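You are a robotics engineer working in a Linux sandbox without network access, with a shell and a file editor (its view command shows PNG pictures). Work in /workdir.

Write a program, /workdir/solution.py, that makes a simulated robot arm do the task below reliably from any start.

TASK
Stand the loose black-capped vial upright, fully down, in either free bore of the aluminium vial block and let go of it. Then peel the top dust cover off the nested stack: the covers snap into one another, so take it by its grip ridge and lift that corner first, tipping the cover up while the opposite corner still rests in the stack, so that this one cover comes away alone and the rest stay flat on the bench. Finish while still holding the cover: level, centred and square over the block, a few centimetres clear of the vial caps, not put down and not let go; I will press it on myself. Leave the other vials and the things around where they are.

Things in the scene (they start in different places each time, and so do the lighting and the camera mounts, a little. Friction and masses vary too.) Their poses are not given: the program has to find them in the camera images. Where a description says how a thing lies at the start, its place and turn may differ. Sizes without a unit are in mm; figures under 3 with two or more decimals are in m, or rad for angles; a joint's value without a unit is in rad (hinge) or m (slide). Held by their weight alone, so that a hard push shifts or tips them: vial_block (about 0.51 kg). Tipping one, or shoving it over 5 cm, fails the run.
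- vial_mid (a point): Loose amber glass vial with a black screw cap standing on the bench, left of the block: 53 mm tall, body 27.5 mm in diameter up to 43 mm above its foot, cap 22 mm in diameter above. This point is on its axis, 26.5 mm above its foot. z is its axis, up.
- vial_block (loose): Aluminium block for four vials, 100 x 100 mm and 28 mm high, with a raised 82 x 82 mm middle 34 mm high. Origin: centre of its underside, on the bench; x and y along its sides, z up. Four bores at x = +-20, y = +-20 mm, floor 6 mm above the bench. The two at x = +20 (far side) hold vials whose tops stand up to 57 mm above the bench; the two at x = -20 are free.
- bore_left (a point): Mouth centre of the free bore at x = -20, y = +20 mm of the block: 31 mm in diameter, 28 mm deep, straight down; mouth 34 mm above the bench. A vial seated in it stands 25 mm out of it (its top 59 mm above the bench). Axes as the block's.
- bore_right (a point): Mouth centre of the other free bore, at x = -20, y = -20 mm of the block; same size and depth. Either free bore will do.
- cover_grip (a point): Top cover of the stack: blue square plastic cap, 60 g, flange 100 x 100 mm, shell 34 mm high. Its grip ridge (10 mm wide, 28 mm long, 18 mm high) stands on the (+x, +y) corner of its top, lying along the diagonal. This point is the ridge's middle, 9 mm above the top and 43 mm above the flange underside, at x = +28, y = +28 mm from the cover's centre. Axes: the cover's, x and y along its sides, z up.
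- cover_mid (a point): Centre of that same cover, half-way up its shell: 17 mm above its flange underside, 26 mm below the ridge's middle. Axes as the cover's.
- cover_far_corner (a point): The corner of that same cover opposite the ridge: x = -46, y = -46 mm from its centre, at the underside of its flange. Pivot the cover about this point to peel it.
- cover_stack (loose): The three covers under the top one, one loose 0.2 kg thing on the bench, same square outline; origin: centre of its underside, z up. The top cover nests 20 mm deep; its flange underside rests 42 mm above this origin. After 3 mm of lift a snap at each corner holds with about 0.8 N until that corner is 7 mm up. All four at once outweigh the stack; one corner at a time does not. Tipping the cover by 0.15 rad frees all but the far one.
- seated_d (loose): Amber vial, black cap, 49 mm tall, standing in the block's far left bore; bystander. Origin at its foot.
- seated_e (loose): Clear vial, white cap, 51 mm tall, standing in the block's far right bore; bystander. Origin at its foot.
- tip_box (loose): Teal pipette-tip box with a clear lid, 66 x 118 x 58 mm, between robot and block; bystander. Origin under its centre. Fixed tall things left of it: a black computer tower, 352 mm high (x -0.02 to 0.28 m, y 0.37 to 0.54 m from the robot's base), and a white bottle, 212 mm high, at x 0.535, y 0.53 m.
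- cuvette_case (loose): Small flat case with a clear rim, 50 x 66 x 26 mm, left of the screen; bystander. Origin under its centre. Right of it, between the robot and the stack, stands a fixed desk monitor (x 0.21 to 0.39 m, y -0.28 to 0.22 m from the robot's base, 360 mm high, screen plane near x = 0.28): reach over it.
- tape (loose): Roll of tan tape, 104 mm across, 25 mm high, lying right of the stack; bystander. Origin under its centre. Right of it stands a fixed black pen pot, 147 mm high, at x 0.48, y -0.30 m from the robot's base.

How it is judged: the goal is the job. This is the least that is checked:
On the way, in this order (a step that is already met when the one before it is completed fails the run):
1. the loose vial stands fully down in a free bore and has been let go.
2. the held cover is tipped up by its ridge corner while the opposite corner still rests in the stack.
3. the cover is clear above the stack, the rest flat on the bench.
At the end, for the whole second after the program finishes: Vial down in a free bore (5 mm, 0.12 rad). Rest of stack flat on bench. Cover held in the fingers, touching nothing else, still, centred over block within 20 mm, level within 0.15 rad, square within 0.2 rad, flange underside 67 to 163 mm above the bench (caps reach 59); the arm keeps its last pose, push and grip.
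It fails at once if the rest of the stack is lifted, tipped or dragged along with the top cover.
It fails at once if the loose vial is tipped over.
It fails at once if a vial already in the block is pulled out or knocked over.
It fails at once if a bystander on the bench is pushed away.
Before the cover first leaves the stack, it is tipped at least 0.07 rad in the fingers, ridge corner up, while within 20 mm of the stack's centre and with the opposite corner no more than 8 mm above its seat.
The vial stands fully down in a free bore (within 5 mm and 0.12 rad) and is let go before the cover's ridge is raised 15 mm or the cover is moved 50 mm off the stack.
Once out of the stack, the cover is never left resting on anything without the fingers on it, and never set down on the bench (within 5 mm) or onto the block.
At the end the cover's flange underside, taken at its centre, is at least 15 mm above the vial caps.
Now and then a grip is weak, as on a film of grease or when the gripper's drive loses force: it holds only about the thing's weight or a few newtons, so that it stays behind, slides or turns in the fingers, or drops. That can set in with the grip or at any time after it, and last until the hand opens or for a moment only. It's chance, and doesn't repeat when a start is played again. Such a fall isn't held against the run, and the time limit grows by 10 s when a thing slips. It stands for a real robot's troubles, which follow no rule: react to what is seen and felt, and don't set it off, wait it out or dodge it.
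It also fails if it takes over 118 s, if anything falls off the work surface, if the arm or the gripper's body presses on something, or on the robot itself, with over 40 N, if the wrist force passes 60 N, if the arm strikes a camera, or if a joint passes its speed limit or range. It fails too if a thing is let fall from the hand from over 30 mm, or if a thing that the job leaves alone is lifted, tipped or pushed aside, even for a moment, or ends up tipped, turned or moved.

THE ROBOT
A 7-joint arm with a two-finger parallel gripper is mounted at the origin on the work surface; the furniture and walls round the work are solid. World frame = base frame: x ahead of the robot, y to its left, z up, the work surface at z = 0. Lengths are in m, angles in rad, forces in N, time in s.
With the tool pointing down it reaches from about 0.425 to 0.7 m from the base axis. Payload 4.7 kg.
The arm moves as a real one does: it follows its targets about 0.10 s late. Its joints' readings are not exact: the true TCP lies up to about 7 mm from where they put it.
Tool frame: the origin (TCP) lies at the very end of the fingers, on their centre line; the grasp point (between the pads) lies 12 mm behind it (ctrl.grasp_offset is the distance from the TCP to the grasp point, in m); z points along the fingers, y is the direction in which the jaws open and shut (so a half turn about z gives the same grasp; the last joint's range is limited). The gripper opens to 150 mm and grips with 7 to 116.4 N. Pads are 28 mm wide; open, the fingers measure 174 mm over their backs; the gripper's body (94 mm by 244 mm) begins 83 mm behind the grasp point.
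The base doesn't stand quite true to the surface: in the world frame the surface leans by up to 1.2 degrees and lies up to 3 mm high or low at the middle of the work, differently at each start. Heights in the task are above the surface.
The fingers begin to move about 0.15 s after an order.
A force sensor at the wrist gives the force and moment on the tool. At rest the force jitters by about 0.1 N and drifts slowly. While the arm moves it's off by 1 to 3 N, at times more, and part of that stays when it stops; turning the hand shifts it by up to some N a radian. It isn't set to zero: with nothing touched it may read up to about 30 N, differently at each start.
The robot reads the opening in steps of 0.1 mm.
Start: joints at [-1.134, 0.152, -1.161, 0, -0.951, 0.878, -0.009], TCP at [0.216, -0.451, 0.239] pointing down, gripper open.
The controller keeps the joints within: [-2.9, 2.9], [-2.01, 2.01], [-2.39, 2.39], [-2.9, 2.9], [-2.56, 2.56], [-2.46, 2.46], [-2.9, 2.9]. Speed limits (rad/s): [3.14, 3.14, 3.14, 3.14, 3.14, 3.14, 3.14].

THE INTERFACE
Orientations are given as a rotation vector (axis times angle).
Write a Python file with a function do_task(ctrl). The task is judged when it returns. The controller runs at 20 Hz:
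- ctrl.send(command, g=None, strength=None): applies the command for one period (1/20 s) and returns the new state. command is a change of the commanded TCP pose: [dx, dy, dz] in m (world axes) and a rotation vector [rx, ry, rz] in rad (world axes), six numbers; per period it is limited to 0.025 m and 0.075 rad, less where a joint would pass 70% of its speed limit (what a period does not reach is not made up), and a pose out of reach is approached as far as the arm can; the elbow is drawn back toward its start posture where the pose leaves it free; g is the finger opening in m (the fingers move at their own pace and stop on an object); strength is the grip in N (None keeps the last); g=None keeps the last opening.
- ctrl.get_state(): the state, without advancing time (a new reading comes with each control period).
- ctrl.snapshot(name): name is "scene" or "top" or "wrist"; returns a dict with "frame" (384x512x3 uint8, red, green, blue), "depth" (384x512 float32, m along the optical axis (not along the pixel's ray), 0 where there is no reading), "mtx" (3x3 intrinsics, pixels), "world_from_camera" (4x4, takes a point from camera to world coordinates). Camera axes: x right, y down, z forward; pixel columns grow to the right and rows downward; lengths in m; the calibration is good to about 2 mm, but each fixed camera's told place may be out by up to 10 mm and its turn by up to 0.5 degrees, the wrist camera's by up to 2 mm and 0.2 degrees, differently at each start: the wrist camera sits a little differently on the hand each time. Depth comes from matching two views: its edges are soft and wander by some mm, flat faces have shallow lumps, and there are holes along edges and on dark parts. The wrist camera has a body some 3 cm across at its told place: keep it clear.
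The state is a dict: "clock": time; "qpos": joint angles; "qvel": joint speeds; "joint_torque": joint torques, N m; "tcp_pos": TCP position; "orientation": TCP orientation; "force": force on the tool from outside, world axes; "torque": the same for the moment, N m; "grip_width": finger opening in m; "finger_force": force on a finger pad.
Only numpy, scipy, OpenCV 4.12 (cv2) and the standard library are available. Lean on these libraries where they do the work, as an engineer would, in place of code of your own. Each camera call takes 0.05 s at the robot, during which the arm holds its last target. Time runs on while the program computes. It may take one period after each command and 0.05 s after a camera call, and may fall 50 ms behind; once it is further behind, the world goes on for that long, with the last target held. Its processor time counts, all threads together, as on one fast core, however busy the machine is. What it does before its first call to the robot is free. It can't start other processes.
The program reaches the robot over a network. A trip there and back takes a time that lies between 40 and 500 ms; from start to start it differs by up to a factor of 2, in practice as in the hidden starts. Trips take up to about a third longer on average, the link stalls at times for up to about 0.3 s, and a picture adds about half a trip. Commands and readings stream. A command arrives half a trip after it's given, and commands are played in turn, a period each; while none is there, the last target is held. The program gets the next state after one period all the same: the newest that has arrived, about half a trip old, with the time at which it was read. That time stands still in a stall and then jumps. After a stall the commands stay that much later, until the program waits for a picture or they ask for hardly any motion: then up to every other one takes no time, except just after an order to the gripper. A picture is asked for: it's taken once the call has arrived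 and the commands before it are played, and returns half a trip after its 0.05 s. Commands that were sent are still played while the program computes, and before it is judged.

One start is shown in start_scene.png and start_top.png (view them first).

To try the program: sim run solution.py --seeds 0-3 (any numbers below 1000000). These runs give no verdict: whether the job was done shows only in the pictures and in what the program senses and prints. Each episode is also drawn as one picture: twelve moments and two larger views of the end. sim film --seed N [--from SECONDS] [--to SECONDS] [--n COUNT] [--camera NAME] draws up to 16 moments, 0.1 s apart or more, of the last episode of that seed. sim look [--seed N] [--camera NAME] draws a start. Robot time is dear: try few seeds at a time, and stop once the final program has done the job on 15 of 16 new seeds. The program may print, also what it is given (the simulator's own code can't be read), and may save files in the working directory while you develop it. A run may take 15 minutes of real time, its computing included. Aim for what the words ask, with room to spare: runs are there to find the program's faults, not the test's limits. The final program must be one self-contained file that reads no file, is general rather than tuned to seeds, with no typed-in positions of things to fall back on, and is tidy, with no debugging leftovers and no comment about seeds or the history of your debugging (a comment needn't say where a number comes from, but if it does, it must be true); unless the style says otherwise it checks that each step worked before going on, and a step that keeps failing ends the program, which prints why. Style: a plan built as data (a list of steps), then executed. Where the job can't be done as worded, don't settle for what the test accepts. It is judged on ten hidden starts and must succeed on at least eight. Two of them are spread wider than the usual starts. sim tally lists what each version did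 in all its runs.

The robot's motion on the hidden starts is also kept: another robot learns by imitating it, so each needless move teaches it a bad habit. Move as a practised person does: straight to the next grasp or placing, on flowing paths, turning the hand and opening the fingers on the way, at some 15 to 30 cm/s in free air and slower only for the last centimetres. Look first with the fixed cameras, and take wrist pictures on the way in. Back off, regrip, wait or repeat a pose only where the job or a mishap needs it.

View /workdir/start_scene.png

View /workdir/start_top.png

```bash
cd /workdir; ls -la; sim --help; sim run --help; sim look --help; sim film --help; nproc; python3 -c "import cv2,scipy,numpy;print(cv2.__version__,scipy.__version__,numpy.__version__)"; python3 -c "import matplotlib"
```

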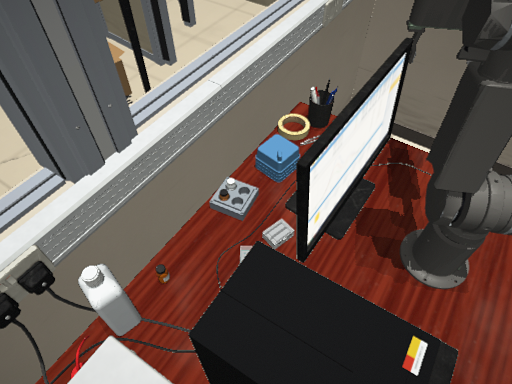

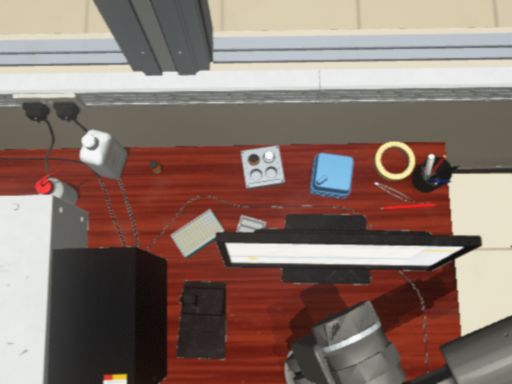

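```text
total 520
drwxr-xr-x  3 agent agent   4096 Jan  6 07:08 .
drwxr-xr-x 23 root  root    4096 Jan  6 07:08 ..
drwxr-xr-x  2 agent agent   4096 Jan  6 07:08 pics
-rw-r--r--  1 agent agent 286581 Jan  1  1970 start_scene.png
-rw-r--r--  1 agent agent 230328 Jan  1  1970 start_top.png
usage: sim [-h] {run,look,film,tally} ...

positional arguments:
  {run,look,film,tally}

options:
  -h, --help            show this help message and exit
usage: sim run [-h] [--seeds SEEDS] [--film] program

positional arguments:
  program

options:
  -h, --help     show this help message and exit
  --seeds SEEDS
  --film
usage: sim look [-h] [--seed SEED] [--camera CAMERA]

options:
  -h, --help       show this help message and exit
  --seed SEED
  --camera CAMERA
usage: sim film [-h] [--seed SEED] [--from START] [--to STOP] [--n N]
                [--camera CAMERA]

options:
  -h, --help       show this help message and exit
  --seed SEED
  --from START
  --to STOP
  --n N
  --camera CAMERA
4
4.12.0 1.16.1 2.3.5
Traceback (most recent call last):
  File "<string>", line 1, in <module>
    import matplotlib
ModuleNotFoundError: No module named 'matplotlib'
```

```bash
cd /workdir; mkdir -p d; cat > grab.py <<'E'
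import numpy as np, pickle, time, os
def do_task(ctrl):
    s=ctrl.get_state(); print(s, ctrl.grasp_offset, [a for a in dir(ctrl) if a[0]!='_'])
    out={'s':s}
    for n in ('top','scene','wrist'):
        out[n]=ctrl.snapshot(n); print(n, ctrl.get_state()['clock'])
    k=len([f for f in os.listdir('d') if f.startswith('start')])
    pickle.dump(out,open(f'd/start_{int(time.time()*1000)%10**8}_{os.getpid()}.pkl','wb'))
    for n in ('top','scene','wrist'): print(n,out[n]['mtx'],out[n]['world_from_camera'].round(3),list(out[n]))
E
sim run grab.py --seeds 0; ls d pics
```

```text
seed 0: ran (2.7 s)
  peaks (forces smoothed over 0.04 s; joint_speed as a share of its limit): {'wrist_N': 4.35, 'joint_speed': 0.01}
  printed:
    {'clock': 0.0, 'qpos': array([-1.13084194,  0.15903835, -1.17175303,  0.00451478, -0.95641679,
            0.87609911, -0.00933576]), 'qvel': array([-2.27365130e-03, -1.56335580e-02,  1.68549659e-02, -2.74395032e-03,
            3.25293784e-03,  1.84007153e-02,  7.70624651e-06]), 'joint_torque': array([-1.59130439e-01, -2.82420997e+01,  2.29572776e+01, -9.48580821e-01,
            2.88899134e+00,  8.39098501e-02,  4.54799983e-03]), 'tcp_pos': array([ 0.21659333, -0.44460098,  0.22943667]), 'orientation': array([-1.66077522, -2.64784373, -0.02407014]), 'force': array([ 2.25451466,  4.13745866, -6.91775799]), 'torque': array([ 0.14608276, -0.14600002, -0.04205632]), 'finger_force': 0.0, 'grip_width': 0.149898} 0.0115 ['IKError', 'get_state', 'grasp_offset', 'send', 'snapshot']
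    top 0.3167
    scene 0.8083
    wrist 1.2333
    top [[526.40607025   0.         255.90889004]
     [  0.         526.40607025 195.50715623]
     [  0.           0.           1.        ]] [[-0.    -0.982  0.187  0.21 ]
     [-1.     0.002  0.009  0.135]
     [-0.009 -0.187 -0.982  1.374]
     [ 0.     0.     0.     1.   ]] ['frame', 'depth', 'mtx', 'world_from_camera']
    scene [[368.08972003   0.         256.76651844]
     [  0.         368.08972003 190.30469532]
     [  0.           0.           1.        ]] [[-0.866 -0.385  0.318  0.123]
     [-0.499  0.694 -0.519  0.601]
     [-0.02  -0.609 -0.793  0.82 ]
     [ 0.     0.     0.     1.   ]] ['frame', 'depth', 'mtx', 'world_from_camera']
    wrist [[329.65416558   0.         257.41692133]
     [  0.         329.65416558 197.37312249]
     [  0.           0.           1.        ]] [[-0.9   -0.422 -0.11   0.239]
     [-0.436  0.868  0.237 -0.524]
     [-0.004  0.261 -0.965  0.43 ]
     [ 0.     0.     0.     1.   ]] ['frame', 'depth', 'mtx', 'world_from_camera']
1 run
d:
start_19353981_865.pkl

pics:
```

```bash
cd /workdir; mv d/start_* d/s0.pkl; for s in 1 2 3 4 5 6 7; do sim run grab.py --seeds $s >/dev/null; mv d/start_* d/s$s.pkl; done; ls d pics
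cat > v.py <<'E'
import pickle,numpy as np,cv2
from scipy.spatial.transform import Rotation as R
def cloud(s):
    K=s['mtx'];d=s['depth'];v,u=np.mgrid[:384,:512]
    p=np.stack([(u-K[0,2])/K[0,0]*d,(v-K[1,2])/K[1,1]*d,d],-1)
    T=s['world_from_camera'];return p@T[:3,:3].T+T[:3,3]
if __name__=='__main__':
  rows=[];rows2=[]
  for i in range(8):
    D=pickle.load(open(f'd/s{i}.pkl','rb'))
    s=D['top'];P=cloud(s)
    z=cv2.applyColorMap(np.clip((P[...,2]+.01)/.12*255,0,255).astype(np.uint8),cv2.COLORMAP_TURBO);z[s['depth']==0]=0
    rows.append(np.hstack([s['frame'][120:270,60:470,::-1],z[120:270,60:470]]))
    st=D['s'];T=np.eye(4);T[:3,:3]=R.from_rotvec(st['orientation']).as_matrix();T[:3,3]=st['tcp_pos']
    print((np.linalg.inv(T)@D['wrist']['world_from_camera']).round(3)[:3], D['top']['world_from_camera'][:3,3],D['scene']['world_from_camera'][:3,3])
  cv2.imwrite('a.png',cv2.resize(np.vstack(rows[:4]),None,fx=2,fy=2));cv2.imwrite('b.png',cv2.resize(np.vstack(rows[4:]),None,fx=2,fy=2))
  cv2.imwrite('c.png',D['wrist']['frame'][...,::-1])
E
python3 v.py
```

View /workdir/a.png

View /workdir/b.png

View /workdir/c.png

```text
d:
s0.pkl
s1.pkl
s2.pkl
s3.pkl
s4.pkl
s5.pkl
s6.pkl
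s7.pkl

pics:
[[-0.001  0.971  0.24  -0.076]
 [-1.    -0.001 -0.    -0.014]
 [-0.    -0.24   0.971 -0.202]] [0.21034539 0.13509059 1.37429575] [0.12311943 0.6008759  0.81997615]
[[-0.001  0.97   0.242 -0.077]
 [-1.    -0.    -0.    -0.014]
 [-0.    -0.242  0.97  -0.201]] [0.22731192 0.14270275 1.36740683] [0.15419819 0.63041693 0.81499356]
[[-0.001  0.97   0.242 -0.077]
 [-1.    -0.001 -0.    -0.014]
 [-0.    -0.242  0.97  -0.201]] [0.18956404 0.11239443 1.39547941] [0.11400382 0.6015336  0.82138571]
[[-0.001  0.971  0.24  -0.077]
 [-1.    -0.001 -0.    -0.014]
 [-0.    -0.24   0.971 -0.202]] [0.18171377 0.12360321 1.38383487] [0.11150812 0.62076766 0.81510675]
[[-0.001  0.971  0.24  -0.077]
 [-1.    -0.001 -0.    -0.014]
 [-0.    -0.24   0.971 -0.202]] [0.2236976  0.14363545 1.36425   ] [0.1436696  0.63803423 0.84078178]
[[-0.001  0.97   0.242 -0.076]
 [-1.    -0.001 -0.    -0.014]
 [-0.    -0.242  0.97  -0.202]] [0.18390188 0.11441575 1.38893351] [0.13194687 0.62615054 0.81937765]
[[-0.001  0.971  0.241 -0.076]
 [-1.    -0.001 -0.    -0.014]
 [-0.    -0.241  0.971 -0.202]] [0.20930607 0.11570999 1.39941494] [0.15350394 0.63828878 0.84509444]
[[-0.001  0.971  0.241 -0.076]
 [-1.    -0.001 -0.    -0.014]
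 [-0.    -0.241  0.971 -0.202]] [0.19225485 0.12591218 1.3606989 ] [0.10024672 0.60679467 0.81239002]
```

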